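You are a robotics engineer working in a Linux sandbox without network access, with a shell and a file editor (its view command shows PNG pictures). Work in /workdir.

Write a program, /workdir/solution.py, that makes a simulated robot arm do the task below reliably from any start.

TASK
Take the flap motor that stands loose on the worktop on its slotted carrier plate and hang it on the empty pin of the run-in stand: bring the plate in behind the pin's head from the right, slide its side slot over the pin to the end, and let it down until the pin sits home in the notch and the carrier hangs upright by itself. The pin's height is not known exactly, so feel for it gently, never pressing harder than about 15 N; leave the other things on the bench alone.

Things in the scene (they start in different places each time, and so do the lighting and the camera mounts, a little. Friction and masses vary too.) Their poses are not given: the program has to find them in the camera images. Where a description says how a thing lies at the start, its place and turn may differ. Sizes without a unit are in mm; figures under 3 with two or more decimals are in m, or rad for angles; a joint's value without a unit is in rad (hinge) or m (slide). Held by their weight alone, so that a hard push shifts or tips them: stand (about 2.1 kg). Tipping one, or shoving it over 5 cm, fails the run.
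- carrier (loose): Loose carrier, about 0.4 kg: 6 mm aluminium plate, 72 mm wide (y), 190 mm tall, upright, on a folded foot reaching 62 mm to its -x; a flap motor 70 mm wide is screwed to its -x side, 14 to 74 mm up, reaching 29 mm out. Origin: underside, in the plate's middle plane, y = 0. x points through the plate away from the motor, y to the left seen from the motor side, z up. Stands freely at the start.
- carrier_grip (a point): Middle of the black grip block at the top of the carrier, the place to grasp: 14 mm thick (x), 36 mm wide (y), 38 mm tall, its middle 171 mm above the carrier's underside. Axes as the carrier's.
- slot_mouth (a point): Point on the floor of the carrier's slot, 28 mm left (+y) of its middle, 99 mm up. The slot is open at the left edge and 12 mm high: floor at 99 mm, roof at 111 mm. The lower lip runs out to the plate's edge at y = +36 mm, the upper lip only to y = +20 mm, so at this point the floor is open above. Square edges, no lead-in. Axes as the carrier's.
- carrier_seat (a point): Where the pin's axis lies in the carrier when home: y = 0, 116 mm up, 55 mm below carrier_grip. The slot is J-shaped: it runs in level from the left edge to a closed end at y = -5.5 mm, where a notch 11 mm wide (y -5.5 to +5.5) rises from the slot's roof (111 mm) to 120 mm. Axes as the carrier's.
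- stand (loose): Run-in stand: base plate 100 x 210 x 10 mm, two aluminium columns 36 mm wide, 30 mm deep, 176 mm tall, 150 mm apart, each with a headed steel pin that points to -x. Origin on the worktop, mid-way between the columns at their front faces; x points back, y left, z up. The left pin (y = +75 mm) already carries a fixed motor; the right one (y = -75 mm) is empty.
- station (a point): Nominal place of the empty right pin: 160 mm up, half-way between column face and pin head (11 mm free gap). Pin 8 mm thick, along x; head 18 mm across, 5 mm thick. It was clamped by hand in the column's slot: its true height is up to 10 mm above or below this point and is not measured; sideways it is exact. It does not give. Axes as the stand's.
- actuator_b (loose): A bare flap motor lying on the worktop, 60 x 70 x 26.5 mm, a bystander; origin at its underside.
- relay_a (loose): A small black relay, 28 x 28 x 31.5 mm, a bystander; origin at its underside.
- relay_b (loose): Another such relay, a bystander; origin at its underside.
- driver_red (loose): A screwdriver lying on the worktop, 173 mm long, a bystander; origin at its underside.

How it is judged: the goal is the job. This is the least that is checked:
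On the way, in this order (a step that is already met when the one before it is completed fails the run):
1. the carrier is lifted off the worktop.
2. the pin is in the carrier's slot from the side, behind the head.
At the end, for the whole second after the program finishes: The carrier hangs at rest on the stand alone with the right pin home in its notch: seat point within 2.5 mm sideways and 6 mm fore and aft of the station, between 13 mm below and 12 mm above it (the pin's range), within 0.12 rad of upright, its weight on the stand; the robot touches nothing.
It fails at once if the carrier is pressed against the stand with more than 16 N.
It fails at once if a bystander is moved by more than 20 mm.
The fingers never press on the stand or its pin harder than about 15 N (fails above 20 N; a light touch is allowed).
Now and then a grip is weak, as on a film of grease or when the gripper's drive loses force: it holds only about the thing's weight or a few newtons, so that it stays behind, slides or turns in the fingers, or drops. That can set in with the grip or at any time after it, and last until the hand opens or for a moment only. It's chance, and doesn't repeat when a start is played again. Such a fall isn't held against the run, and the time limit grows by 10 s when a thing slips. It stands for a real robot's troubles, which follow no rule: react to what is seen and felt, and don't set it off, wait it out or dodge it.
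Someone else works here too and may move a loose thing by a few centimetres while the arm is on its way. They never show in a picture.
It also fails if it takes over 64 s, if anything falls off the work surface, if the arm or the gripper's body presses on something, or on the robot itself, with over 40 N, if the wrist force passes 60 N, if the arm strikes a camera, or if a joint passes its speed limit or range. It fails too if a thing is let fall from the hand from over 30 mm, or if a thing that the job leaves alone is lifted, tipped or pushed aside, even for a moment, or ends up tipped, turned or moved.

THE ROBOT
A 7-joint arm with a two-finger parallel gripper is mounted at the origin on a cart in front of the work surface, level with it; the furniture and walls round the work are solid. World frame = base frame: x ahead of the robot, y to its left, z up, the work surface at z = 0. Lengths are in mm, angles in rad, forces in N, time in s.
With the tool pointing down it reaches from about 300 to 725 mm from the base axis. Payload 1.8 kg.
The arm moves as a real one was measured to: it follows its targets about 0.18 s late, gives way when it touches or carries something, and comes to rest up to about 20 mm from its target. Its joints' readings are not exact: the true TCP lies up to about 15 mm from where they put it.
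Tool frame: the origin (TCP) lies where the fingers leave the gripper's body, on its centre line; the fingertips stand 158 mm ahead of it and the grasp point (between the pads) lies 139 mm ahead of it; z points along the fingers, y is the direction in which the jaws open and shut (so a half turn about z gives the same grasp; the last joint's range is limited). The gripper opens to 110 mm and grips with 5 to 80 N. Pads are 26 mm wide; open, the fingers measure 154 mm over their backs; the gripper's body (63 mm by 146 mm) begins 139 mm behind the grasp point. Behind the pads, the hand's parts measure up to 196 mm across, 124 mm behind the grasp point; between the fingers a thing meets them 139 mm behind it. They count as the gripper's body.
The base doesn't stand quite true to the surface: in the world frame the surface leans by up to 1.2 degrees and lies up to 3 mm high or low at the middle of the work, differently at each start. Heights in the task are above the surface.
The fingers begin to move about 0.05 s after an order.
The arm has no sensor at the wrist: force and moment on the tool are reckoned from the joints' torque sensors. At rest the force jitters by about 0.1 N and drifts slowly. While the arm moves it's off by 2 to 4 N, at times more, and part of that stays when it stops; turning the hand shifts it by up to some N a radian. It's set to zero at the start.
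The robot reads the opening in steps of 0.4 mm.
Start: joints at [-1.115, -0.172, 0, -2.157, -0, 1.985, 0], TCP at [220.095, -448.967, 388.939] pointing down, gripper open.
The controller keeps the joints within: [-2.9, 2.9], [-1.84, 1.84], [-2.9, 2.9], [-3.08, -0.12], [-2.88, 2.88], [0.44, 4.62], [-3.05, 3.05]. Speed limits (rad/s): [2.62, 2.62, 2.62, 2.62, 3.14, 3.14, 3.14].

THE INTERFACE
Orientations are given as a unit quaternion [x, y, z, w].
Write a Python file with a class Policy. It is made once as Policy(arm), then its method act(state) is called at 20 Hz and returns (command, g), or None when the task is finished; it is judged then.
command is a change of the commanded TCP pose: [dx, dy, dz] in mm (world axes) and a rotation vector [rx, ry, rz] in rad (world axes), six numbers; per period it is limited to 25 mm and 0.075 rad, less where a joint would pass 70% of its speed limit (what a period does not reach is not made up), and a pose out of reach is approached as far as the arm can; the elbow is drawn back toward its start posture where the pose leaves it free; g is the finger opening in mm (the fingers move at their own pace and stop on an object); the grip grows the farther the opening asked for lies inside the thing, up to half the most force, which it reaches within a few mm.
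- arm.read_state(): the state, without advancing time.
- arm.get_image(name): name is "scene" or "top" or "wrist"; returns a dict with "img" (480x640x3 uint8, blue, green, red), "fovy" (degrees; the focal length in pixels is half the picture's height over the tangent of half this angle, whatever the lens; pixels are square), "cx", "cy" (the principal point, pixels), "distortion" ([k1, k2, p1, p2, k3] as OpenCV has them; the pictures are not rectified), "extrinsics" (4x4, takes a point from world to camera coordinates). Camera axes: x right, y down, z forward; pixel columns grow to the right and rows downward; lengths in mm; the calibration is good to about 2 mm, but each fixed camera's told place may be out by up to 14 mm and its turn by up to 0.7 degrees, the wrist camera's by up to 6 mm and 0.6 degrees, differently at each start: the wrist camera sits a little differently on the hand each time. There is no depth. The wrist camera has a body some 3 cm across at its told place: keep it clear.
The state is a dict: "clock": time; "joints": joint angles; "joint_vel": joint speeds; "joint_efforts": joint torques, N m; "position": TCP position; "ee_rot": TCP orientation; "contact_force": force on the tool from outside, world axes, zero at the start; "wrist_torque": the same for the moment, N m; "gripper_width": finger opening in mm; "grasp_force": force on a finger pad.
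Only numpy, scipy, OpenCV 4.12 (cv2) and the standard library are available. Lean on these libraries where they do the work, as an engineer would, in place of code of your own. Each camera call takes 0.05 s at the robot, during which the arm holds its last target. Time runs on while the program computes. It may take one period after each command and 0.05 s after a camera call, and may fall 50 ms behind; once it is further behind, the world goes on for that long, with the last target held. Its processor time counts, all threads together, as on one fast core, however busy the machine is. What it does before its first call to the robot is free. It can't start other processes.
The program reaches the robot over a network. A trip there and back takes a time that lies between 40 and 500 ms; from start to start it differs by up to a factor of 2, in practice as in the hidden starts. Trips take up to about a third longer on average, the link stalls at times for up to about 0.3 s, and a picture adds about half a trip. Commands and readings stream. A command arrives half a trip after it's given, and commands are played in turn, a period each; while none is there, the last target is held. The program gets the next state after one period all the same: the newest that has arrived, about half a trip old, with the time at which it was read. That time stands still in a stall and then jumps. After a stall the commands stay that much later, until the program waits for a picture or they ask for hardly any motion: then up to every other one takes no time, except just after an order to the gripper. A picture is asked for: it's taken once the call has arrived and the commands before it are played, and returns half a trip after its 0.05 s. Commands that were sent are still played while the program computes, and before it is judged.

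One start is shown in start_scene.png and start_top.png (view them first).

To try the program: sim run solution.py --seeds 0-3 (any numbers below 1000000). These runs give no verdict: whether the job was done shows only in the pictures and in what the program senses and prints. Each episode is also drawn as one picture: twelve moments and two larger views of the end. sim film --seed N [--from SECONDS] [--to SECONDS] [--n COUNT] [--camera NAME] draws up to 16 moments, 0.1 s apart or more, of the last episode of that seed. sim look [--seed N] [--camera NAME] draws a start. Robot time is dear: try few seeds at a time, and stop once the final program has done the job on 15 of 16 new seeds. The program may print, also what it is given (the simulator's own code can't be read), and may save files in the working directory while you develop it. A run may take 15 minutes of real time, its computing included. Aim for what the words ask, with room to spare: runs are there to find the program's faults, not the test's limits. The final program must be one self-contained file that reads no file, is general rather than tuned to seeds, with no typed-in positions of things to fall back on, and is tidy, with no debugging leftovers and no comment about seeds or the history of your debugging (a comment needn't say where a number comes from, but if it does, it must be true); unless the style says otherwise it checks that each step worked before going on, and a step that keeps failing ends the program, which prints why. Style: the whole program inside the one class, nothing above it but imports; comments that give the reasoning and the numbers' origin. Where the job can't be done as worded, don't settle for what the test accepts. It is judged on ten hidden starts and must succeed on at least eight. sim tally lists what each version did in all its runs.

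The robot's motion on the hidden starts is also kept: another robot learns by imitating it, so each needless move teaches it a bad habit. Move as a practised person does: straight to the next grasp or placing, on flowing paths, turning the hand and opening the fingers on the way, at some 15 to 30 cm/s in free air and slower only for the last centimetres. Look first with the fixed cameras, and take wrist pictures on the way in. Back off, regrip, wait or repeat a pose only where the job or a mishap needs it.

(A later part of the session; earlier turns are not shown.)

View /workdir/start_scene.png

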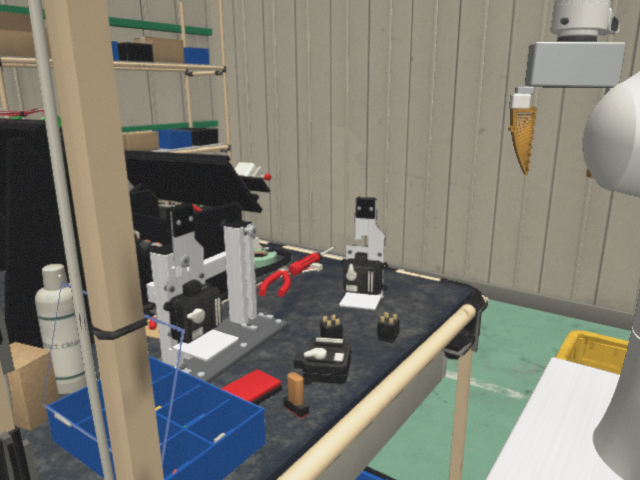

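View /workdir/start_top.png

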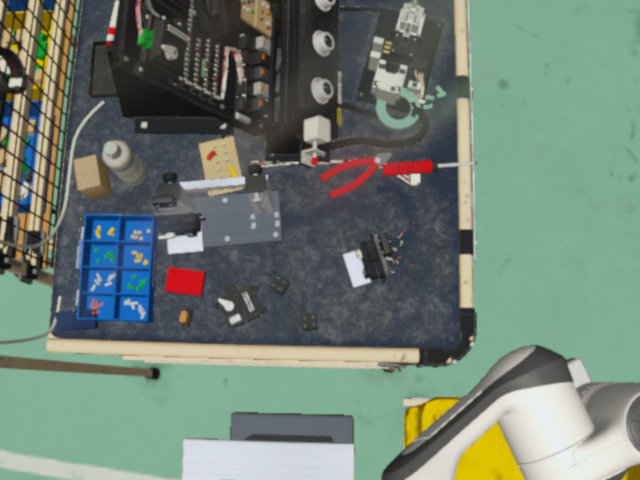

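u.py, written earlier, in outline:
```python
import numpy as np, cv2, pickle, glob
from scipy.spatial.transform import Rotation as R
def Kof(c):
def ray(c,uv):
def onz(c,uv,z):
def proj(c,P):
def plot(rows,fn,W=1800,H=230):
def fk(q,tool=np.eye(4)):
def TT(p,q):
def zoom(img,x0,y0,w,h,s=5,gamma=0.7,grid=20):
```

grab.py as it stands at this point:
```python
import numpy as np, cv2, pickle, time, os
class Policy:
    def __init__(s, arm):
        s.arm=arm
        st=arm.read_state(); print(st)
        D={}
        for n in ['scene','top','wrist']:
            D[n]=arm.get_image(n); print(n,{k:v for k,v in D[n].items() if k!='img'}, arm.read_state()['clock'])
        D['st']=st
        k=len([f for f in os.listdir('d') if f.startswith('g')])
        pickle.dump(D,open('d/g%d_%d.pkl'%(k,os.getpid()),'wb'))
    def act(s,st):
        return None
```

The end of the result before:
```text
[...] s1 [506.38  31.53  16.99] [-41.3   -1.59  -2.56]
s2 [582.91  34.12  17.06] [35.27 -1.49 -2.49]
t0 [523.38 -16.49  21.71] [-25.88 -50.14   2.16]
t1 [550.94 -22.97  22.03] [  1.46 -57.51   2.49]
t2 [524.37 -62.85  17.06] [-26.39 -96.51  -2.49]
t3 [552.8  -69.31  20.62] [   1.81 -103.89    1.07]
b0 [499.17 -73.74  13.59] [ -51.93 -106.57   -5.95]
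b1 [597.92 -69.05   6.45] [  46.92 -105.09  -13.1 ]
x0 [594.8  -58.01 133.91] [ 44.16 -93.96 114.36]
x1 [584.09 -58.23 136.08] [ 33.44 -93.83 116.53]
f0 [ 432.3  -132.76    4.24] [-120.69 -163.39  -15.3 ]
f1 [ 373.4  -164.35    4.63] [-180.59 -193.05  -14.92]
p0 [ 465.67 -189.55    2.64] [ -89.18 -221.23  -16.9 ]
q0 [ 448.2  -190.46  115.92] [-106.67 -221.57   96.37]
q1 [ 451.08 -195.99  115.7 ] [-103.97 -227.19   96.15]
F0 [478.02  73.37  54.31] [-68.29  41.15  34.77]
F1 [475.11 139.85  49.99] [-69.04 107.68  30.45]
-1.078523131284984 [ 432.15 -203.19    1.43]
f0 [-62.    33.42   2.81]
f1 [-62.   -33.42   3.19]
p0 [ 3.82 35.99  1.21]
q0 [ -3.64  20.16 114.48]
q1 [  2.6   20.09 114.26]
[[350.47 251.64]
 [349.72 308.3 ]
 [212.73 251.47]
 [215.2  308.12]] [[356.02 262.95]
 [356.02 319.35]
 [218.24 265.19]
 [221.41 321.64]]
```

```bash
cd /workdir; cat > vis.py <<'E'
import cv2, numpy as np
from scipy.spatial.transform import Rotation as Rot
class V:
    CARRIER = np.array([(-62, 3, -33, 33, 0, 3, 230, 120), (-30, -3, -35, 35, 14, 74, 48, 30),
                        (-2, 2, -36, 36, 3, 85, 100, 100), (-2, 2, -36, 20, 85, 135, 100, 100),
                        (-2, 2, -18, 20, 135, 152, 100, 100), (-7, 7, -18, 18, 152, 190, 48, 25)], float)
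    STAND = np.vstack([[(-52, 48, -105, 105, 0, 10, 110, 70), (30, 45, -93, 93, 100, 128, 230, 100),
                        (0, 30, -93, -57, 10, 176, 52, 110), (0, 30, 57, 93, 10, 176, 52, 110),
                        (33, 49, -87, -63, 148, 172, 35, 25), (33, 49, 63, 87, 148, 172, 35, 25)],
                       CARRIER + (-5.5, -5.5, 75, 75, 44, 44, 0, 0)])
    @staticmethod
    def pose(position, yaw=0.0):
        T = np.eye(4); T[:3, :3] = Rot.from_euler("z", yaw).as_matrix(); T[:3, 3] = position
        return T
    @staticmethod
    def yaw(T): return np.arctan2(T[1, 0], T[0, 0])
    @staticmethod
    def prep(cam):
        f = 240 / np.tan(np.radians(cam["fovy"]) / 2)
        cam["K"] = np.array([[f, 0, cam["cx"]], [0, f, cam["cy"]], [0, 0, 1]])
        cam["gray"] = cv2.cvtColor(cam["img"], cv2.COLOR_BGR2GRAY).astype(np.float32)
        cam["fingers"] = cv2.inRange(cv2.cvtColor(cam["img"], cv2.COLOR_BGR2HSV), (12, 130, 50), (22, 255, 255))
        return cam
    @staticmethod
    def project(cam, T, points):
        M = cam["extrinsics"] @ T
        points = np.reshape(points, (-1, 3)) @ M[:3, :3].T + M[:3, 3]
        return cv2.projectPoints(points, np.zeros(3), np.zeros(3), cam["K"], cam["distortion"])[0][:, 0]
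    @staticmethod
    def on_level(cam, pixel, z):
        C = np.linalg.inv(cam["extrinsics"])
        ray = C[:3, :3] @ np.append(cv2.undistortPoints(np.float64([[pixel]]), cam["K"], cam["distortion"]), 1)
        return C[:3, 3] + ray * (z - C[2, 3]) / ray[2]
    def match(self, cam, boxes, centre, radius, yaws, shrink, avoid=None):
        image = cv2.resize(np.log(cam["gray"] + 20), None, fx=1 / shrink, fy=1 / shrink, interpolation=cv2.INTER_AREA)
        pad = 150
        image = cv2.copyMakeBorder(image, pad, pad, pad, pad, cv2.BORDER_CONSTANT, value=float(np.median(image)))
        corners = np.stack([boxes[:, [i, j, k]] for k in (4, 5) for i, j in ((0, 2), (1, 2), (1, 3), (0, 3))], 1)
        anchor, aside = self.project(cam, self.pose(centre), [(0, 0, 0), (0, 1, 0)]) / shrink
        scale = np.linalg.norm(aside - anchor)
        reach, rim = int(radius * scale), int(8 * scale) + 1
        best = (-1, None)
        for yaw in yaws:
            T = self.pose(centre, yaw)
            uv = (self.project(cam, T, corners).reshape(-1, 8, 2) + 0.5) / shrink - 0.5 + pad
            low = np.floor(uv.min((0, 1))).astype(int) - rim
            w, h = np.ceil(uv.max((0, 1))).astype(int) + rim - low
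            uv = np.int32((uv - low + 0.5) * 4)
            eye = np.linalg.inv(cam["extrinsics"] @ T)[:3, 3]
            sketch = np.full((4 * h, 4 * w), 70, np.uint8)
            for i in np.argsort(-np.linalg.norm(corners.mean(1) - eye, axis=1)):
                cv2.fillConvexPoly(sketch, cv2.convexHull(uv[i]), boxes[i, 7])
                cv2.fillConvexPoly(sketch, uv[i, 4:], boxes[i, 6])
            mask = cv2.dilate(np.uint8(sketch[2::4, 2::4] != 70), np.ones((2 * rim + 1,) * 2))
            sketch = np.log(cv2.resize(sketch, (w, h), interpolation=cv2.INTER_AREA) + np.float32(20))
            u, v = np.maximum(low - reach, 0)
            window = image[v:low[1] + h + reach, u:low[0] + w + reach]
            if window.shape[0] < h or window.shape[1] < w: continue
            score = np.nan_to_num(cv2.matchTemplate(window, sketch, cv2.TM_CCOEFF_NORMED, mask=mask), posinf=0)
            if avoid is not None:
                outline = (self.project(cam, *avoid) / shrink - anchor + low - (u, v))
                cv2.fillConvexPoly(score, np.int32(outline), 0)
            _, peak, _, at = cv2.minMaxLoc(score)
            if peak > best[0]:
                best = (peak, self.pose(self.on_level(cam, (anchor + at + (u, v) - low) * shrink, centre[2]), yaw))
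        return best
    def draw(self, cam, boxes, T, img, s=1,col=(0,255,0)):
        corners = np.stack([boxes[:, [i, j, k]] for k in (4, 5) for i, j in ((0, 2), (1, 2), (1, 3), (0, 3))], 1)
        uv=self.project(cam,T,corners).reshape(-1,8,2)
        for b in uv: cv2.polylines(img,[np.int32(((b[4:]+.5)*s-.5)*16)],True,col,1,cv2.LINE_AA,4)
E
cat > tv.py <<'E'
from u import *; from vis import V; import time
cv2.setNumThreads(1)
v=V(); out=[]
for f in sorted(glob.glob('d/g*.pkl')):
    c=v.prep(pickle.load(open(f,'rb'))['top']); t0=time.process_time()
    s1,S=v.match(c,v.STAND,(520,0,0),250,np.arange(-.6,.61,.15),3)
    s2,S=v.match(c,v.STAND,S[:3,3],15,v.yaw(S)+np.arange(-.12,.121,.03),1); t1=time.process_time()
    c1,C=v.match(c,v.CARRIER,(480,-100,0),250,np.arange(0,6.28,.2),2,(S,[(-90,-120,0),(80,-120,0),(80,140,0),(-90,140,0)]))
    c2,C=v.match(c,v.CARRIER,C[:3,3],15,v.yaw(C)+np.arange(-.25,.251,.05),1)
    print(f,'%.2f %.2f'%(s1,s2),S[:2,3].round(),round(v.yaw(S),2),'| %.2f %.2f'%(c1,c2),C[:2,3].round(),round(v.yaw(C),2),'%.2f %.2f'%(t1-t0,time.process_time()-t1))
    im=cv2.resize(c['img'],None,fx=2,fy=2); v.draw(c,v.STAND,S,im,2); v.draw(c,v.CARRIER,C,im,2); out.append(im[320:680,260:900])
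out+=[out[0]*0]*2
cv2.imwrite('a.png',np.vstack([np.hstack(out[i:i+3]) for i in (0,3,6,9)]))
E
OMP_NUM_THREADS=1 python3 tv.py
```

View /workdir/a.png

```text
d/g0_871.pkl 0.71 0.73 [545. 103.] 0.12 | 0.87 0.89 [ 482. -206.] -1.68 0.08 0.17
d/g1_870.pkl 0.73 0.77 [550.  46.] 0.06 | 0.87 0.88 [ 437. -190.] -1.08 0.08 0.18
d/g2_909.pkl 0.70 0.69 [560.   5.] -0.12 | 0.85 0.88 [ 512. -198.] 1.05 0.08 0.18
d/g3_914.pkl 0.74 0.78 [534. -10.] 0.03 | 0.79 0.83 [ 498. -229.] -2.98 0.07 0.17
d/g4_911.pkl 0.69 0.76 [535.  43.] -0.09 | 0.88 0.88 [ 462. -114.] 2.25 0.07 0.19
d/g5_910.pkl 0.69 0.72 [542.  48.] -0.12 | 0.83 0.84 [ 505. -145.] 1.85 0.08 0.17
d/g6_944.pkl 0.73 0.74 [558.  92.] -0.09 | 0.74 0.76 [ 361. -192.] 0.02 0.07 0.18
d/g7_941.pkl 0.77 0.78 [528.  -6.] 0.12 | 0.90 0.88 [ 461. -181.] -0.08 0.07 0.18
d/g8_950.pkl 0.68 0.73 [586.  49.] 0.09 | 0.83 0.88 [ 548. -191.] 1.15 0.08 0.18
d/g9_947.pkl 0.74 0.74 [547.  91.] 0.09 | 0.83 0.85 [ 516. -136.] -2.43 0.07 0.18
```

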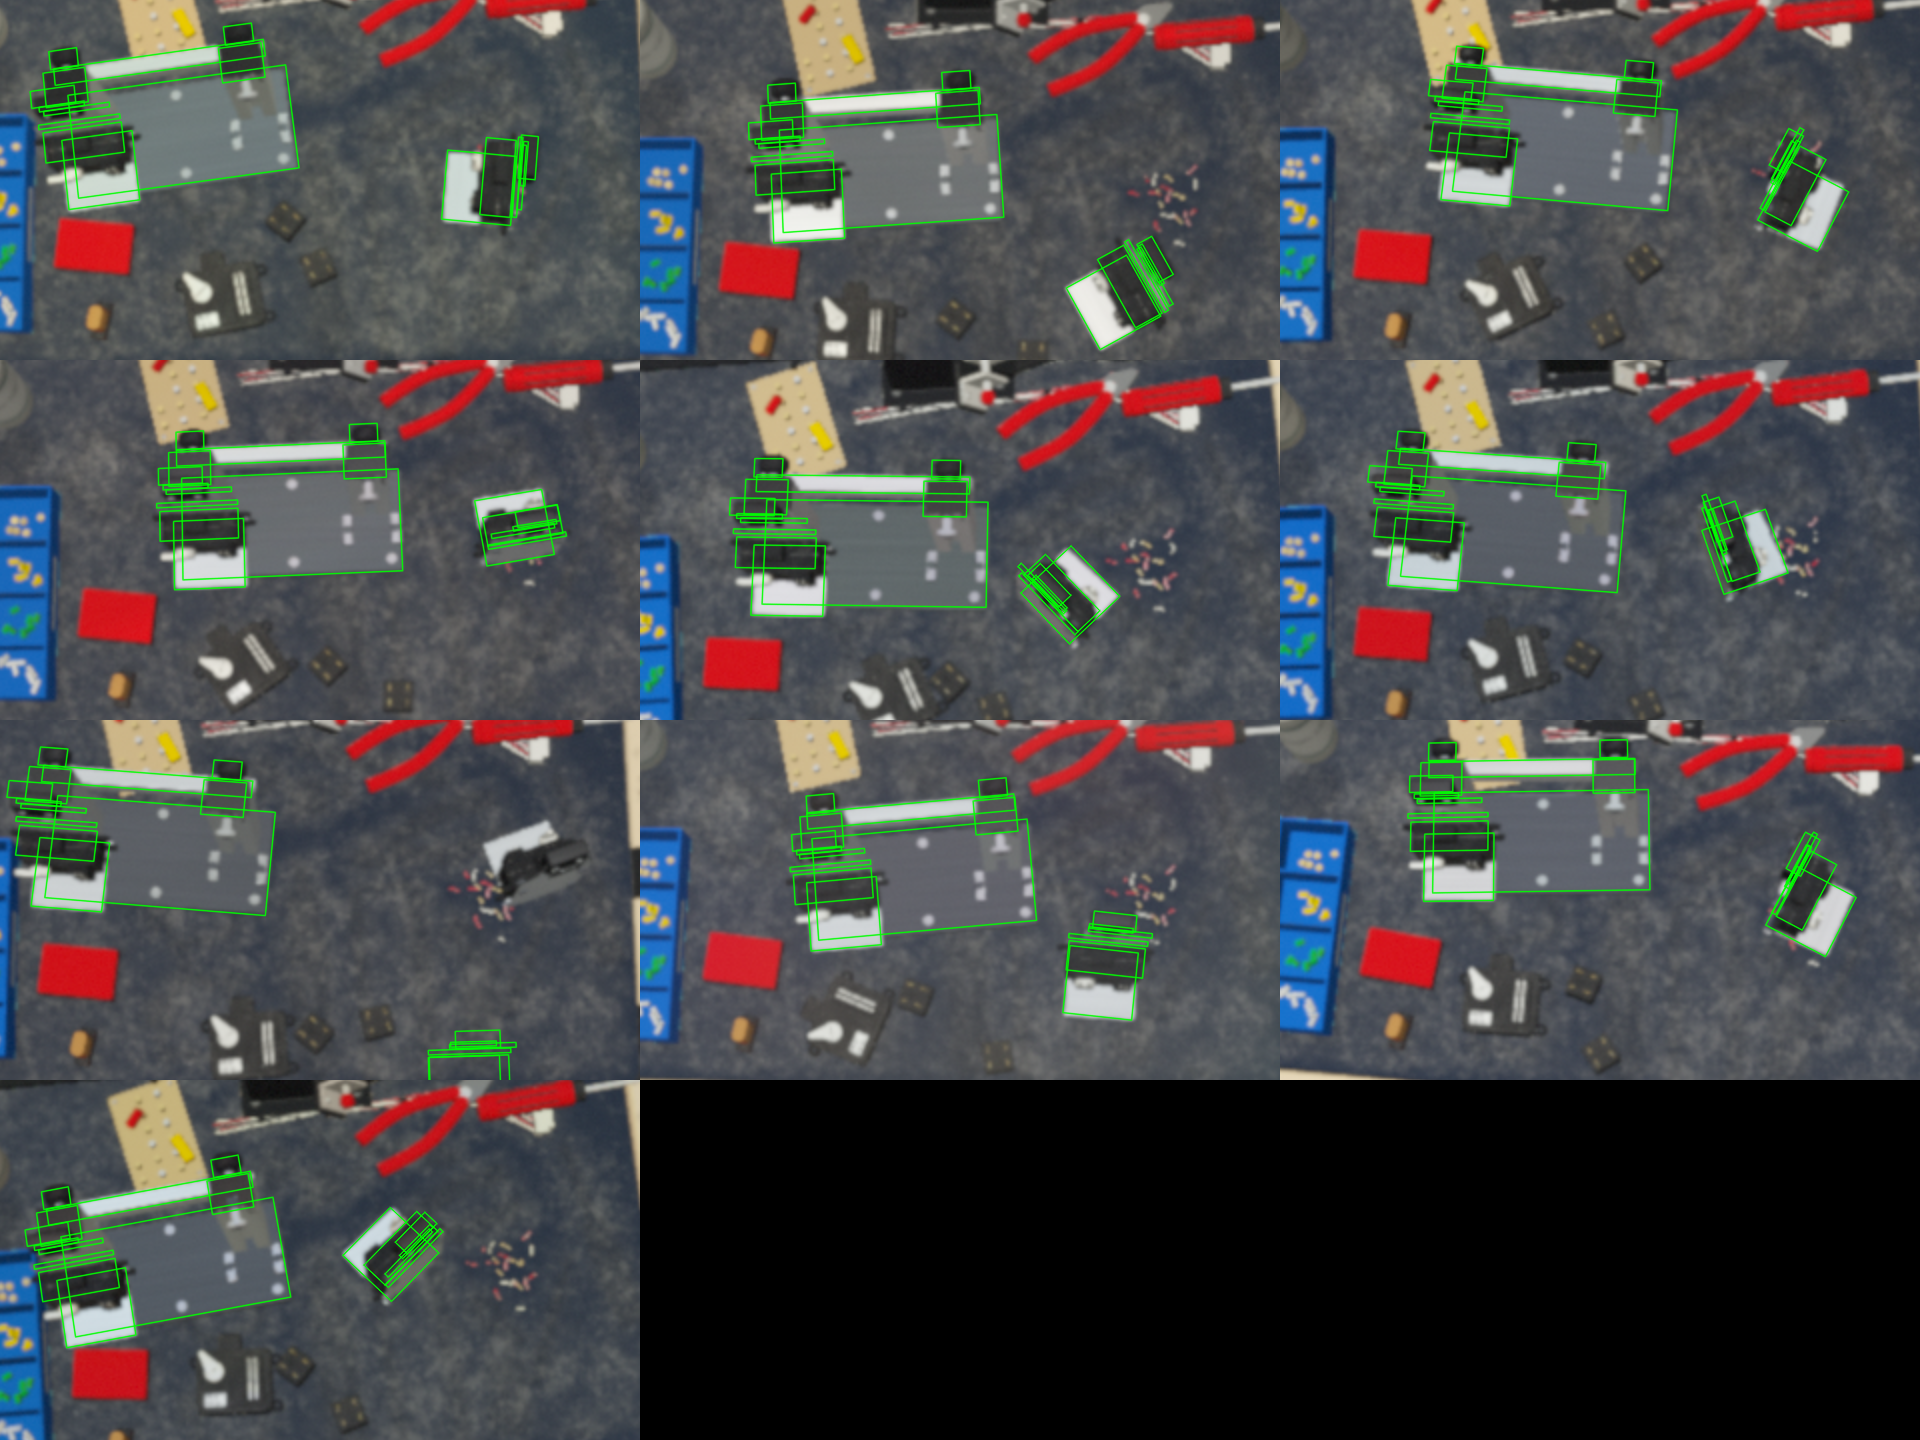

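```bash
cd /workdir; sed -i "s/for n in \['scene','top','wrist'\]/for n in ['top','scene']/" grab.py; sim run grab.py --seeds 10-25 | grep -E "^seed|^    top" | sed 's/{.*//' | grep -c ran
python3 - <<'E'
s=open('vis.py').read()
a=s.index("    def match"); b=s.index("    def draw")
s=s[:a]+'''    def match(self, cam, boxes, centre, radius, yaws, shrink, count=1):
        pad = 400 // shrink
        image = cv2.resize(np.log(cam["gray"] + 20), None, fx=1 / shrink, fy=1 / shrink, interpolation=cv2.INTER_AREA)
        image = np.pad(image, pad, constant_values=np.median(image))
        corners = np.stack([boxes[:, [i, j, k]] for k in (4, 5) for i, j in ((0, 2), (1, 2), (1, 3), (0, 3))], 1)
        anchor, aside = self.project(cam, self.pose(centre), [(0, 0, 0), (0, 1, 0)])
        scale = np.linalg.norm(aside - anchor) / shrink
        reach, rim = int(radius * scale), int(8 * scale) + 1
        scores = np.zeros((len(yaws), 2 * reach + 1, 2 * reach + 1), np.float32)
        for score, yaw in zip(scores, yaws):
            T = self.pose(centre, yaw)
            uv = (self.project(cam, T, corners).reshape(-1, 8, 2) + 0.5) / shrink + pad
            u, v = np.floor(uv.min((0, 1))).astype(int) - rim
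            w, h = np.ceil(uv.max((0, 1))).astype(int) + rim - (u, v)
            if min(u, v) < reach or v + h + reach > image.shape[0] or u + w + reach > image.shape[1]:
                continue
            uv = np.int32((uv - (u, v)) * 4)
            eye = np.linalg.inv(cam["extrinsics"] @ T)[:3, 3]
            sketch = np.full((4 * h, 4 * w), 65, np.uint8)
            for i in np.argsort(-np.linalg.norm(corners.mean(1) - eye, axis=1)):
                cv2.fillConvexPoly(sketch, cv2.convexHull(uv[i]), boxes[i, 7])
                cv2.fillConvexPoly(sketch, uv[i, 4:], boxes[i, 6])
            mask = cv2.dilate(np.uint8(sketch[2::4, 2::4] != 65), np.ones((2 * rim + 1,) * 2))
            sketch = np.log(cv2.resize(sketch, (w, h), interpolation=cv2.INTER_AREA) + np.float32(20))
            window = image[v - reach:v + h + reach, u - reach:u + w + reach]
            score[:] = cv2.matchTemplate(window, sketch, cv2.TM_CCOEFF_NORMED, mask=mask)
        scores[~(scores <= 1)] = 0
        best, found = scores.max(0), []
        for _ in range(count):
            _, peak, _, (u, v) = cv2.minMaxLoc(best)
            place = self.on_level(cam, anchor + (np.array([u, v]) - reach) * shrink, centre[2])
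            found.append((peak, self.pose(place, yaws[scores[:, v, u].argmax()])))
            cv2.circle(best, (u, v), int(60 * scale), 0, -1)
        return found
'''+s[b:]
s=s.replace('cv2.cvtColor(cam["img"], cv2.COLOR_BGR2GRAY).astype(np.float32)','np.float32(cv2.min(cv2.min(cam["img"][..., 0], cam["img"][..., 1]), cam["img"][..., 2]))')
s=s.replace("(-30, -3, -35, 35, 14, 74, 48, 30)","(-33, -3, -35, 35, 14, 74, 45, 30)")
open('vis.py','w').write(s)
E
cat > tv.py <<'E'
from u import *; from vis import V; import time
cv2.setNumThreads(1)
v=V(); out=[]
for f in sorted(glob.glob('d/g*.pkl')):
    D=pickle.load(open(f,'rb')); c=v.prep(D['top']); t0=time.process_time()
    ss=v.match(c,v.STAND,(520,0,0),250,np.arange(-.6,.61,.15),3,2); s1,S=ss[0]
    s2,S=v.match(c,v.STAND,S[:3,3],15,v.yaw(S)+np.arange(-.12,.121,.03),1)[0]; t1=time.process_time()
    cs=v.match(c,v.CARRIER,(480,-100,0),250,np.arange(0,6.28,.25),3,5)
    cs=[(a,)+v.match(c,v.CARRIER,C[:3,3],15,v.yaw(C)+np.arange(-.24,.25,.08),1)[0] for a,C in cs if np.linalg.norm(C[:3,3]-(S@[0,75,0,1])[:3])>90]
    cs.sort(key=lambda x:-x[1]); C=cs[0][2]
    print(f[2:6],'%.2f %.2f %.2f'%(s1,ss[1][0],s2),S[:2,3].round(),round(v.yaw(S),2),'|',np.round([x[:2] for x in cs[:3]],2).tolist(),C[:2,3].round(),round(v.yaw(C),2),'rel',(np.linalg.inv(S)@C[:,3]+[0,75,0,0])[:2].round(),'%.2f %.2f'%(t1-t0,time.process_time()-t1),round(D['st']['clock'],2))
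    im=c['img'].copy(); v.draw(c,v.STAND[:1],S,im,1); v.draw(c,v.CARRIER[[0,5]],C,im,1); out.append(im[150:350,120:480])
out+=[out[0]*0]*5
cv2.imwrite('a.png',np.vstack([np.hstack(out[i:i+5]) for i in range(0,30,5)]))
E
OMP_NUM_THREADS=1 python3 tv.py
```

View /workdir/a.png

```text
16
g0_8 0.71 0.37 0.74 [545. 103.] 0.12 | [[0.86, 0.88], [0.78, 0.82], [0.74, 0.75]] [ 480. -207.] -1.69 rel [-102. -225.] 0.09 0.18 0.0
g10_ 0.73 0.40 0.73 [514.  24.] -0.12 | [[0.92, 0.89], [0.71, 0.71], [0.73, 0.66]] [ 484. -185.] 0.83 rel [  -5. -136.] 0.07 0.16 0.0
g11_ 0.69 0.38 0.73 [548.  28.] -0.09 | [[0.87, 0.87], [0.71, 0.71], [0.68, 0.71]] [ 474. -260.] 0.33 rel [ -48. -219.] 0.09 0.17 0.0
g12_ 0.75 0.37 0.77 [517. -37.] -0.03 | [[0.72, 0.75], [0.72, 0.68], [0.71, 0.56]] [ 362. -235.] 0.0 rel [-150. -128.] 0.08 0.16 0.0
g13_ 0.72 0.37 0.75 [567.  91.] -0.09 | [[0.83, 0.85], [0.73, 0.72], [0.71, 0.7]] [ 411. -217.] 2.67 rel [-128. -246.] 0.08 0.19 0.0
g14_ 0.72 0.40 0.73 [537.  20.] -0.03 | [[0.76, 0.84], [0.74, 0.77], [0.7, 0.71]] [ 453. -248.] -2.69 rel [ -77. -195.] 0.09 0.18 0.0
g15_ 0.67 0.39 0.70 [564.  64.] 0.12 | [[0.83, 0.85], [0.72, 0.73], [0.73, 0.57]] [ 535. -180.] -0.37 rel [ -59. -164.] 0.08 0.16 0.0
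g16_ 0.72 0.40 0.72 [547.  70.] 0.09 | [[0.89, 0.86], [0.73, 0.77], [0.75, 0.73]] [ 476. -183.] -0.28 rel [ -93. -171.] 0.09 0.17 0.0
g17_ 0.72 0.36 0.72 [568. 100.] 0.0 | [[0.78, 0.84], [0.75, 0.81], [0.71, 0.73]] [ 459. -208.] 1.5 rel [-109. -233.] 0.08 0.17 0.0
g18_ 0.72 0.40 0.70 [532.  -2.] 0.03 | [[0.87, 0.9], [0.78, 0.74], [0.75, 0.73]] [ 422. -247.] 0.58 rel [-117. -167.] 0.08 0.18 0.0
g19_ 0.73 0.42 0.72 [551.  86.] -0.12 | [[0.88, 0.88], [0.69, 0.8], [0.72, 0.71]] [ 510. -141.] 1.0 rel [ -14. -155.] 0.08 0.16 0.0
g1_8 0.74 0.38 0.76 [550.  46.] 0.03 | [[0.89, 0.87], [0.76, 0.78], [0.74, 0.58]] [ 437. -192.] -1.11 rel [-120. -160.] 0.07 0.15 0.0
g20_ 0.75 0.39 0.73 [581.  52.] 0.15 | [[0.83, 0.81], [0.78, 0.79], [0.73, 0.73]] [ 498. -178.] 2.59 rel [-117. -140.] 0.07 0.13 0.0
g21_ 0.74 0.36 0.71 [552.  65.] -0.12 | [[0.84, 0.82], [0.74, 0.76], [0.73, 0.72]] [ 495. -165.] 2.5 rel [ -28. -160.] 0.07 0.13 0.0
g22_ 0.73 0.40 0.75 [545.  30.] 0.06 | [[0.86, 0.88], [0.83, 0.8], [0.76, 0.79]] [ 487. -226.] 1.08 rel [ -73. -177.] 0.06 0.13 0.0
g23_ 0.73 0.36 0.74 [556.  70.] 0.06 | [[0.85, 0.86], [0.74, 0.7], [0.75, 0.59]] [ 585. -201.] 0.16 rel [  13. -197.] 0.07 0.14 0.0
g24_ 0.69 0.40 0.71 [526.  -2.] -0.03 | [[0.91, 0.89], [0.75, 0.78], [0.73, 0.51]] [ 431. -115.] 0.5 rel [-92. -41.] 0.07 0.14 0.0
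g25_ 0.73 0.39 0.75 [516.  19.] 0.0 | [[0.74, 0.83], [0.76, 0.75], [0.75, 0.58]] [ 465. -211.] -2.53 rel [ -51. -155.] 0.07 0.15 0.0
g2_9 0.72 0.38 0.70 [560.   5.] -0.12 | [[0.86, 0.89], [0.77, 0.85], [0.74, 0.74]] [ 512. -196.] 1.08 rel [ -23. -131.] 0.07 0.15 0.0
g3_9 0.78 0.39 0.77 [534. -10.] 0.03 | [[0.78, 0.8], [0.74, 0.71], [0.73, 0.57]] [ 498. -231.] -2.95 rel [ -43. -145.] 0.07 0.14 0.0
g4_9 0.72 0.40 0.75 [535.  41.] -0.09 | [[0.9, 0.88], [0.78, 0.79], [0.75, 0.75]] [ 460. -112.] 2.25 rel [-61. -83.] 0.08 0.17 0.0
g5_9 0.71 0.39 0.72 [542.  48.] -0.12 | [[0.82, 0.83], [0.76, 0.78], [0.76, 0.7]] [ 501. -143.] 1.91 rel [ -17. -120.] 0.08 0.17 0.0
g6_9 0.71 0.35 0.73 [560.  92.] -0.09 | [[0.74, 0.79], [0.75, 0.74], [0.72, 0.71]] [ 365. -242.] 0.05 rel [-163. -275.] 0.08 0.18 0.0
g7_9 0.77 0.42 0.77 [528.  -6.] 0.12 | [[0.89, 0.86], [0.76, 0.8], [0.76, 0.59]] [ 461. -183.] -0.11 rel [-88. -93.] 0.08 0.14 0.0
g8_9 0.67 0.43 0.72 [586.  49.] 0.09 | [[0.85, 0.88], [0.8, 0.82], [0.75, 0.78]] [ 550. -189.] 1.17 rel [ -58. -158.] 0.07 0.15 0.0
g9_9 0.72 0.38 0.71 [547.  91.] 0.09 | [[0.82, 0.84], [0.72, 0.76], [0.71, 0.64]] [ 516. -136.] -2.45 rel [ -51. -149.] 0.08 0.19 0.0
```

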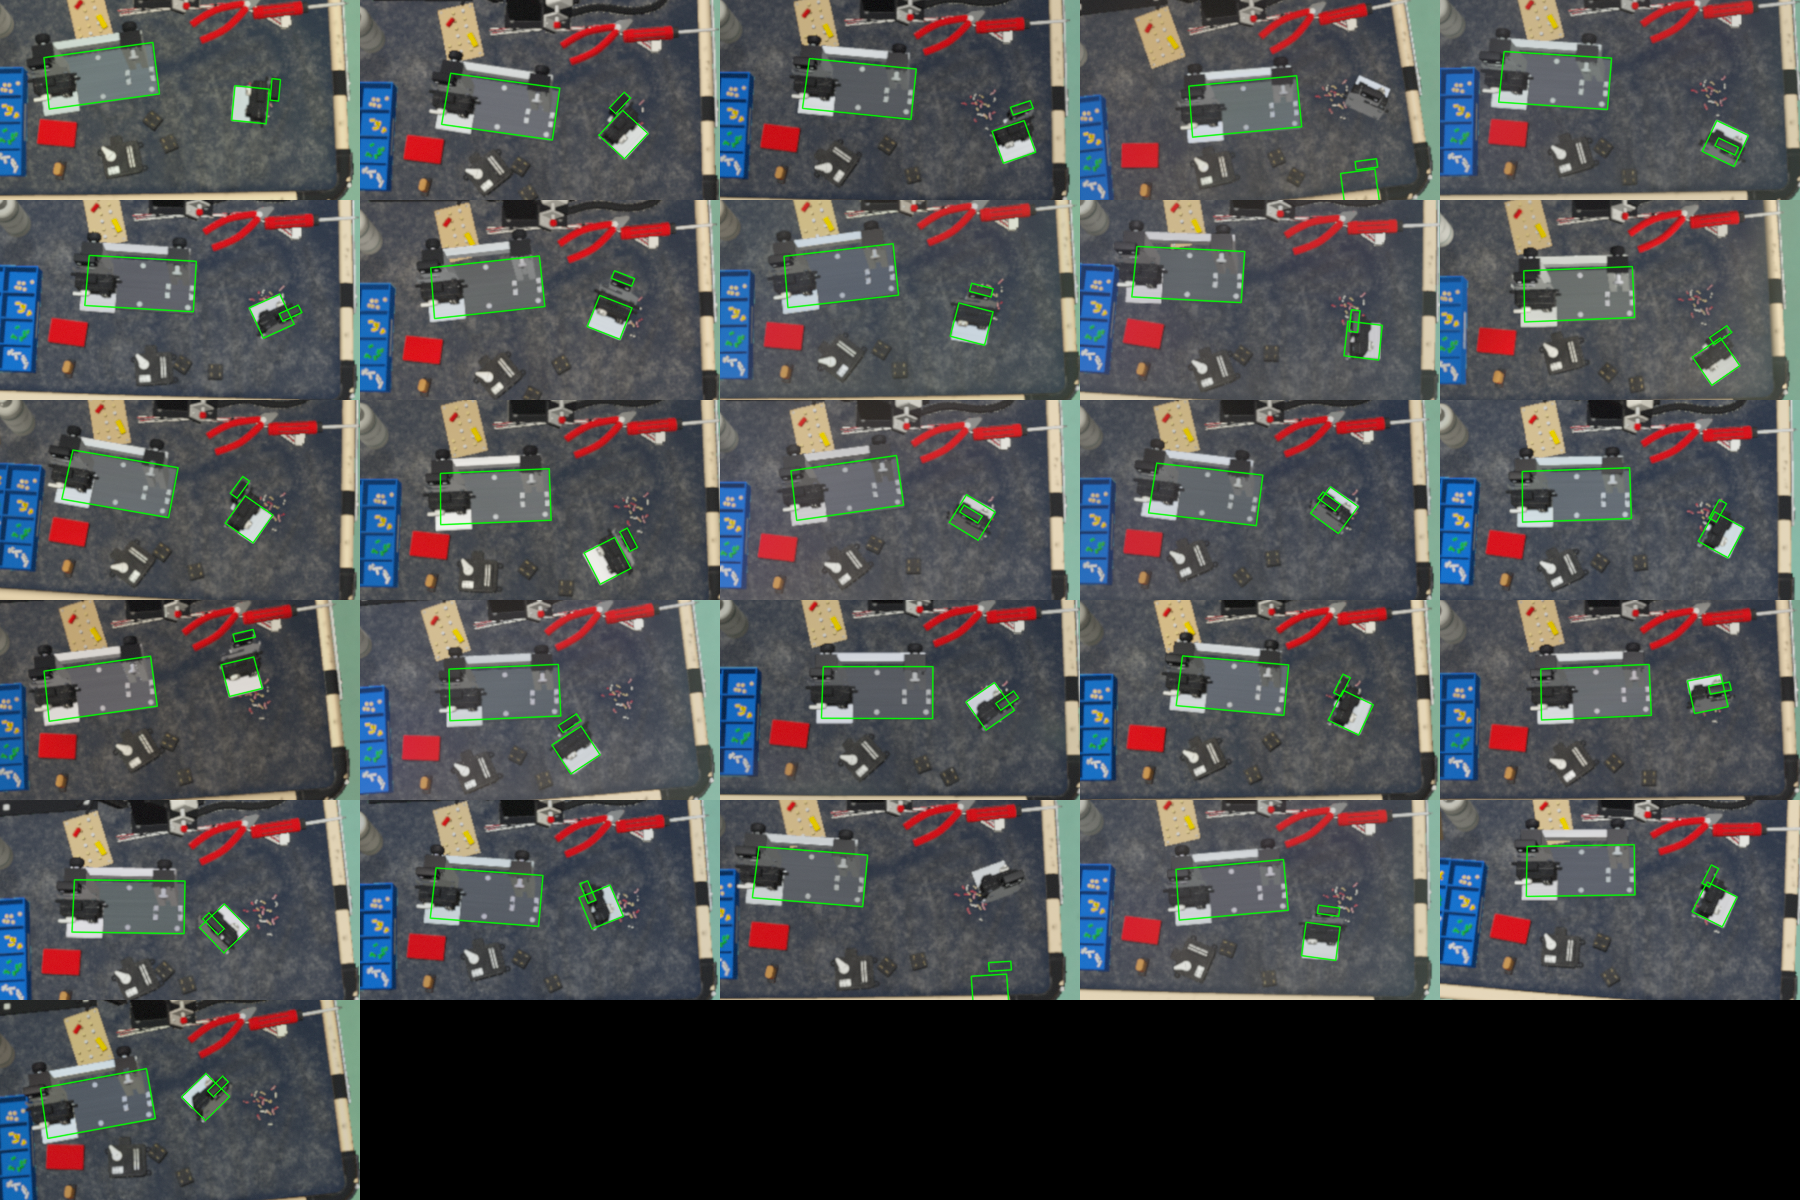

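```bash
cd /workdir; python3 - <<'E'
s=open('vis.py').read()
s=s.replace("(-33, -3, -35, 35, 14, 74, 45, 30)","(-30, -3, -35, 35, 14, 72, 45, 30)")
a=s.index('        cam["gray"]'); b=s.index('        return cam')
s=s[:a]+'''        hsv = cv2.cvtColor(cam["img"], cv2.COLOR_BGR2HSV)
        cam["gray"] = np.float32(cv2.cvtColor(cam["img"], cv2.COLOR_BGR2GRAY))
        coloured = cv2.morphologyEx(cv2.inRange(hsv, (0, 42, 120), (180, 255, 255)), cv2.MORPH_OPEN, np.ones((3, 3)))
        cam["coloured"] = cv2.dilate(coloured, np.ones((5, 5))) > 0
        cam["fingers"] = cv2.inRange(hsv, (12, 130, 50), (22, 255, 255))
'''+s[b:]
s=s.replace('''        image = cv2.resize(np.log(cam["gray"] + 20), None''','''        image = np.where(cam["coloured"], np.median(cam["gray"][::4, ::4][~cam["coloured"][::4, ::4]]), cam["gray"])
        image = cv2.resize(np.log(image + 20), None''')
open('vis.py','w').write(s)
E
sed -i 's/6.28,.25),3,5/6.28,.2),3,4/' tv.py; OMP_NUM_THREADS=1 python3 tv.py; python3 -c "
from u import *; from vis import V
o=[]
for f in sorted(glob.glob('d/g*.pkl'))[:12]:
    c=V.prep(pickle.load(open(f,'rb'))['top']); im=c['img'].copy(); im[c['coloured']]=(255,0,255); o.append(im[100:400,60:510])
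cv2.imwrite('b.png',np.vstack([np.hstack(o[i:i+4]) for i in (0,4,8)]))"
```

View /workdir/b.png

```text
g0_8 0.73 0.40 0.76 [543. 103.] 0.12 | [[0.87, 0.88], [0.82, 0.81], [0.7, 0.7]] [ 482. -206.] -1.68 rel [ -98. -224.] 0.10 0.18 0.0
g10_ 0.77 0.42 0.77 [512.  24.] -0.12 | [[0.88, 0.89], [0.74, 0.84], [0.72, 0.66]] [ 484. -187.] 0.8 rel [  -3. -138.] 0.08 0.16 0.0
g11_ 0.73 0.43 0.78 [548.  28.] -0.06 | [[0.89, 0.89], [0.67, 0.66], [0.65, 0.65]] [ 474. -258.] 0.36 rel [ -56. -215.] 0.07 0.15 0.0
g12_ 0.76 0.41 0.79 [517. -37.] -0.03 | [[0.68, 0.8], [0.72, 0.69], [0.71, 0.68]] [ 481. -262.] 2.6 rel [ -30. -151.] 0.08 0.16 0.0
g13_ 0.72 0.40 0.77 [567.  93.] -0.09 | [[0.84, 0.86], [0.78, 0.77], [0.78, 0.77]] [ 413. -217.] 2.68 rel [-126. -247.] 0.07 0.17 0.0
g14_ 0.78 0.42 0.77 [535.  20.] -0.03 | [[0.77, 0.83], [0.66, 0.66], [0.68, 0.49]] [ 454. -248.] -2.68 rel [ -73. -195.] 0.08 0.17 0.0
g15_ 0.70 0.39 0.73 [564.  64.] 0.12 | [[0.86, 0.88], [0.66, 0.65], [0.67, 0.64]] [ 533. -182.] -0.4 rel [ -61. -165.] 0.07 0.15 0.0
g16_ 0.76 0.41 0.75 [547.  70.] 0.12 | [[0.9, 0.88], [0.72, 0.68], [0.68, 0.28]] [ 474. -183.] -0.28 rel [-103. -167.] 0.08 0.17 0.0
g17_ 0.77 0.41 0.75 [566. 100.] 0.0 | [[0.74, 0.82], [0.79, 0.68], [0.67, 0.66]] [ 457. -210.] 1.56 rel [-109. -235.] 0.08 0.17 0.0
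g18_ 0.73 0.41 0.73 [530.  -2.] 0.03 | [[0.89, 0.9], [0.75, 0.82]] [ 422. -249.] 0.52 rel [-115. -169.] 0.07 0.13 0.0
g19_ 0.75 0.42 0.73 [549.  86.] -0.15 | [[0.88, 0.9], [0.73, 0.81], [0.67, 0.64]] [ 508. -141.] 1.0 rel [  -7. -155.] 0.09 0.16 0.0
g1_8 0.76 0.40 0.79 [550.  46.] 0.06 | [[0.89, 0.89], [0.79, 0.82], [0.7, 0.71]] [ 437. -190.] -1.08 rel [-127. -154.] 0.08 0.16 0.0
g20_ 0.79 0.39 0.76 [579.  52.] 0.15 | [[0.84, 0.84], [0.82, 0.78], [0.79, 0.76]] [ 498. -182.] 2.68 rel [-116. -144.] 0.08 0.15 0.0
g21_ 0.75 0.40 0.75 [552.  65.] -0.12 | [[0.83, 0.86], [0.67, 0.63]] [ 493. -169.] 2.56 rel [ -30. -164.] 0.08 0.14 0.0
g22_ 0.77 0.40 0.79 [545.  30.] 0.06 | [[0.84, 0.89], [0.83, 0.79], [0.7, 0.69]] [ 485. -228.] 1.08 rel [ -75. -179.] 0.09 0.17 0.0
g23_ 0.73 0.41 0.74 [554.  70.] 0.03 | [[0.85, 0.88], [0.72, 0.7], [0.67, 0.7]] [ 585. -203.] 0.12 rel [  23. -199.] 0.08 0.14 0.0
g24_ 0.79 0.45 0.77 [526.  -2.] -0.03 | [[0.92, 0.89], [0.72, 0.84], [0.72, 0.69]] [ 431. -117.] 0.52 rel [-92. -43.] 0.07 0.15 0.0
g25_ 0.80 0.39 0.78 [516.  19.] 0.0 | [[0.79, 0.84], [0.74, 0.72], [0.69, 0.64]] [ 465. -209.] -2.56 rel [ -51. -153.] 0.07 0.15 0.0
g2_9 0.78 0.42 0.76 [560.   5.] -0.12 | [[0.86, 0.88], [0.81, 0.83], [0.71, 0.78]] [ 512. -198.] 1.08 rel [ -23. -132.] 0.06 0.14 0.0
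g3_9 0.80 0.41 0.81 [534. -10.] 0.03 | [[0.77, 0.82], [0.73, 0.66], [0.69, 0.47]] [ 498. -229.] -3.0 rel [ -42. -143.] 0.07 0.15 0.0
g4_9 0.74 0.40 0.79 [535.  41.] -0.09 | [[0.87, 0.87], [0.69, 0.65], [0.66, 0.6]] [ 464. -112.] 2.2 rel [-57. -83.] 0.07 0.16 0.0
g5_9 0.76 0.42 0.76 [542.  48.] -0.12 | [[0.86, 0.84], [0.75, 0.68], [0.68, 0.65]] [ 503. -145.] 1.88 rel [ -15. -122.] 0.07 0.14 0.0
g6_9 0.74 0.40 0.76 [558.  92.] -0.09 | [[0.76, 0.8], [0.68, 0.8], [0.66, 0.79]] [ 519. -269.] -2.76 rel [  -6. -288.] 0.08 0.18 0.0
g7_9 0.80 0.41 0.79 [528.  -6.] 0.12 | [[0.91, 0.88], [0.76, 0.7], [0.7, 0.54]] [ 461. -181.] -0.08 rel [-88. -92.] 0.08 0.16 0.0
g8_9 0.71 0.37 0.76 [586.  49.] 0.09 | [[0.84, 0.88], [0.81, 0.8]] [ 548. -191.] 1.16 rel [ -60. -160.] 0.08 0.16 0.0
g9_9 0.74 0.42 0.76 [545.  92.] 0.06 | [[0.83, 0.85], [0.69, 0.66], [0.65, 0.66]] [ 516. -134.] -2.48 rel [ -42. -149.] 0.08 0.18 0.0
```

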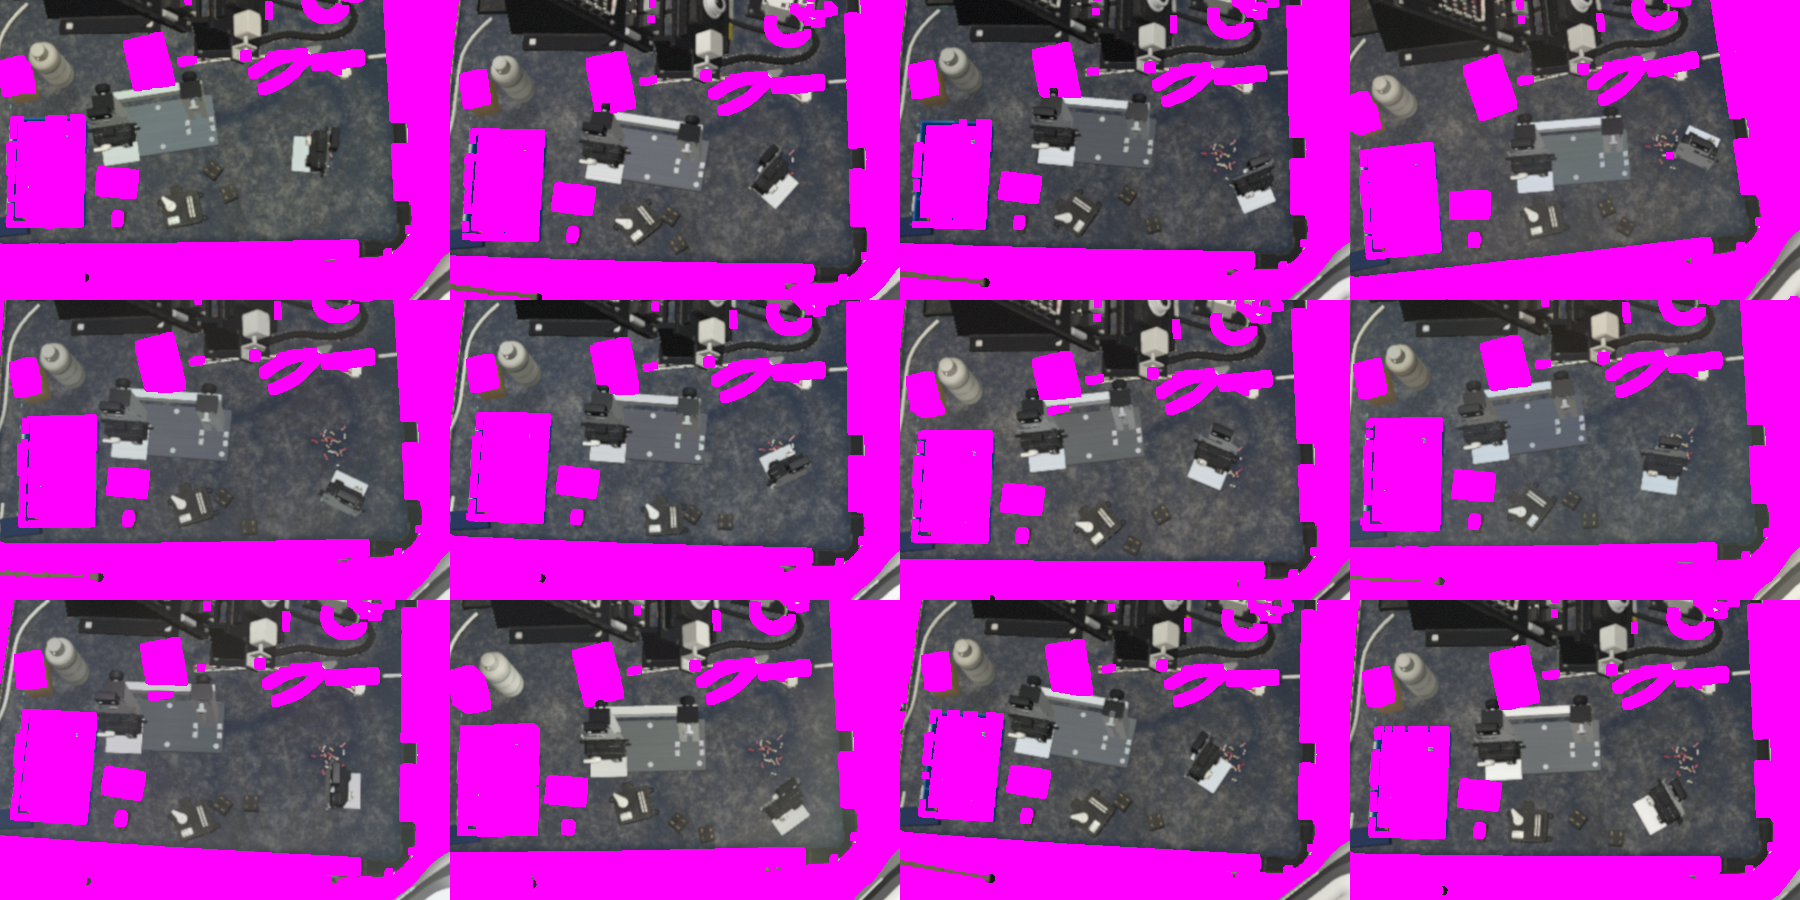

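```bash
cd /workdir; python3 - <<'E'
s=open('tv.py').read()
s=s.replace("    cs=v.match(","    n,lab,st,_=cv2.connectedComponentsWithStats(np.uint8(~c['coloured'])); c['coloured']=lab!=1+st[1:,4].argmax()\n    cs=v.match(")
s=s.replace("'rel',(np.linalg.inv(S)@C[:,3]+[0,75,0,0])[:2].round()","[x[2][:2,3].round() for x in cs[1:2]]").replace("(480,-100,0),250","(500,-50,0),225")
open('tv.py','w').write(s)
E
OMP_NUM_THREADS=1 python3 tv.py | cut -d'|' -f2
```

```text
 [[0.86, 0.88], [0.83, 0.82], [0.7, 0.7]] [ 482. -206.] -1.68 [array([ 493., -112.])] 0.08 0.16 0.0
 [[0.87, 0.89], [0.67, 0.84], [0.72, 0.67]] [ 483. -188.] 0.8 [array([ 420., -256.])] 0.08 0.15 0.0
 [[0.87, 0.89], [0.64, 0.65], [0.62, 0.58]] [ 473. -259.] 0.36 [array([ 556., -104.])] 0.07 0.14 0.0
 [[0.68, 0.8], [0.66, 0.68], [0.68, 0.66]] [ 481. -262.] 2.6 [array([ 489., -169.])] 0.07 0.14 0.0
 [[0.83, 0.86], [0.68, 0.75], [0.69, 0.66]] [ 412. -218.] 2.68 [array([329., -85.])] 0.08 0.14 0.0
 [[0.68, 0.83], [0.68, 0.67], [0.64, 0.63]] [ 454. -249.] -2.64 [array([739., -36.])] 0.08 0.16 0.0
 [[0.86, 0.88], [0.66, 0.67], [0.66, 0.65]] [ 534. -181.] -0.4 [array([561., -74.])] 0.08 0.15 0.0
 [[0.91, 0.88], [0.71, 0.68], [0.66, 0.62]] [ 474. -183.] -0.28 [array([741., -19.])] 0.08 0.17 0.0
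 [[0.75, 0.83], [0.64, 0.62]] [ 457. -211.] 1.56 [array([554., -41.])] 0.08 0.14 0.0
 [[0.84, 0.89], [0.63, 0.6]] [ 422. -247.] 0.56 [array([643.,  49.])] 0.08 0.14 0.0
 [[0.87, 0.89], [0.66, 0.81], [0.64, 0.68]] [ 507. -140.] 1.0 [array([ 458., -222.])] 0.08 0.16 0.0
 [[0.86, 0.89], [0.82, 0.82], [0.69, 0.72]] [ 437. -191.] -1.08 [array([ 391., -104.])] 0.07 0.14 0.0
 [[0.81, 0.84], [0.67, 0.75], [0.66, 0.7]] [ 499. -180.] 2.68 [array([325., -86.])] 0.07 0.14 0.0
 [[0.83, 0.87], [0.65, 0.64], [0.64, 0.56]] [ 496. -167.] 2.52 [array([661., 112.])] 0.07 0.14 0.0
 [[0.84, 0.89], [0.68, 0.69], [0.67, 0.56]] [ 485. -226.] 1.08 [array([ 561., -103.])] 0.07 0.15 0.0
 [[0.87, 0.88], [0.66, 0.7], [0.66, 0.7]] [ 583. -202.] 0.16 [array([746., -38.])] 0.08 0.15 0.0
 [[0.89, 0.89], [0.68, 0.84], [0.72, 0.69]] [ 430. -115.] 0.52 [array([ 346., -164.])] 0.08 0.16 0.0
 [[0.74, 0.84], [0.73, 0.72], [0.67, 0.64]] [ 466. -211.] -2.56 [array([ 541., -149.])] 0.08 0.15 0.0
 [[0.84, 0.88], [0.63, 0.71]] [ 511. -196.] 1.12 [array([322., -92.])] 0.08 0.14 0.0
 [[0.76, 0.81], [0.66, 0.67], [0.66, 0.49]] [ 498. -229.] -3.0 [array([ 548., -145.])] 0.08 0.15 0.0
 [[0.87, 0.87], [0.7, 0.67], [0.67, 0.61]] [ 463. -113.] 2.2 [array([735., -22.])] 0.08 0.17 0.0
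 [[0.83, 0.83], [0.75, 0.68]] [ 503. -145.] 1.88 [array([ 532., -241.])] 0.09 0.15 0.0
 [[0.68, 0.8], [0.62, 0.69], [0.63, 0.56]] [ 517. -268.] -2.8 [array([312., -98.])] 0.09 0.15 0.0
 [[0.9, 0.89], [0.65, 0.68], [0.69, 0.66]] [ 461. -182.] -0.08 [array([743., -23.])] 0.07 0.15 0.0
 [[0.83, 0.87], [0.7, 0.68], [0.69, 0.22]] [ 550. -192.] 1.12 [array([576., -89.])] 0.08 0.14 0.0
 [[0.83, 0.85], [0.66, 0.66], [0.66, 0.6]] [ 515. -135.] -2.48 [array([540., -48.])] 0.07 0.14 0.0
```

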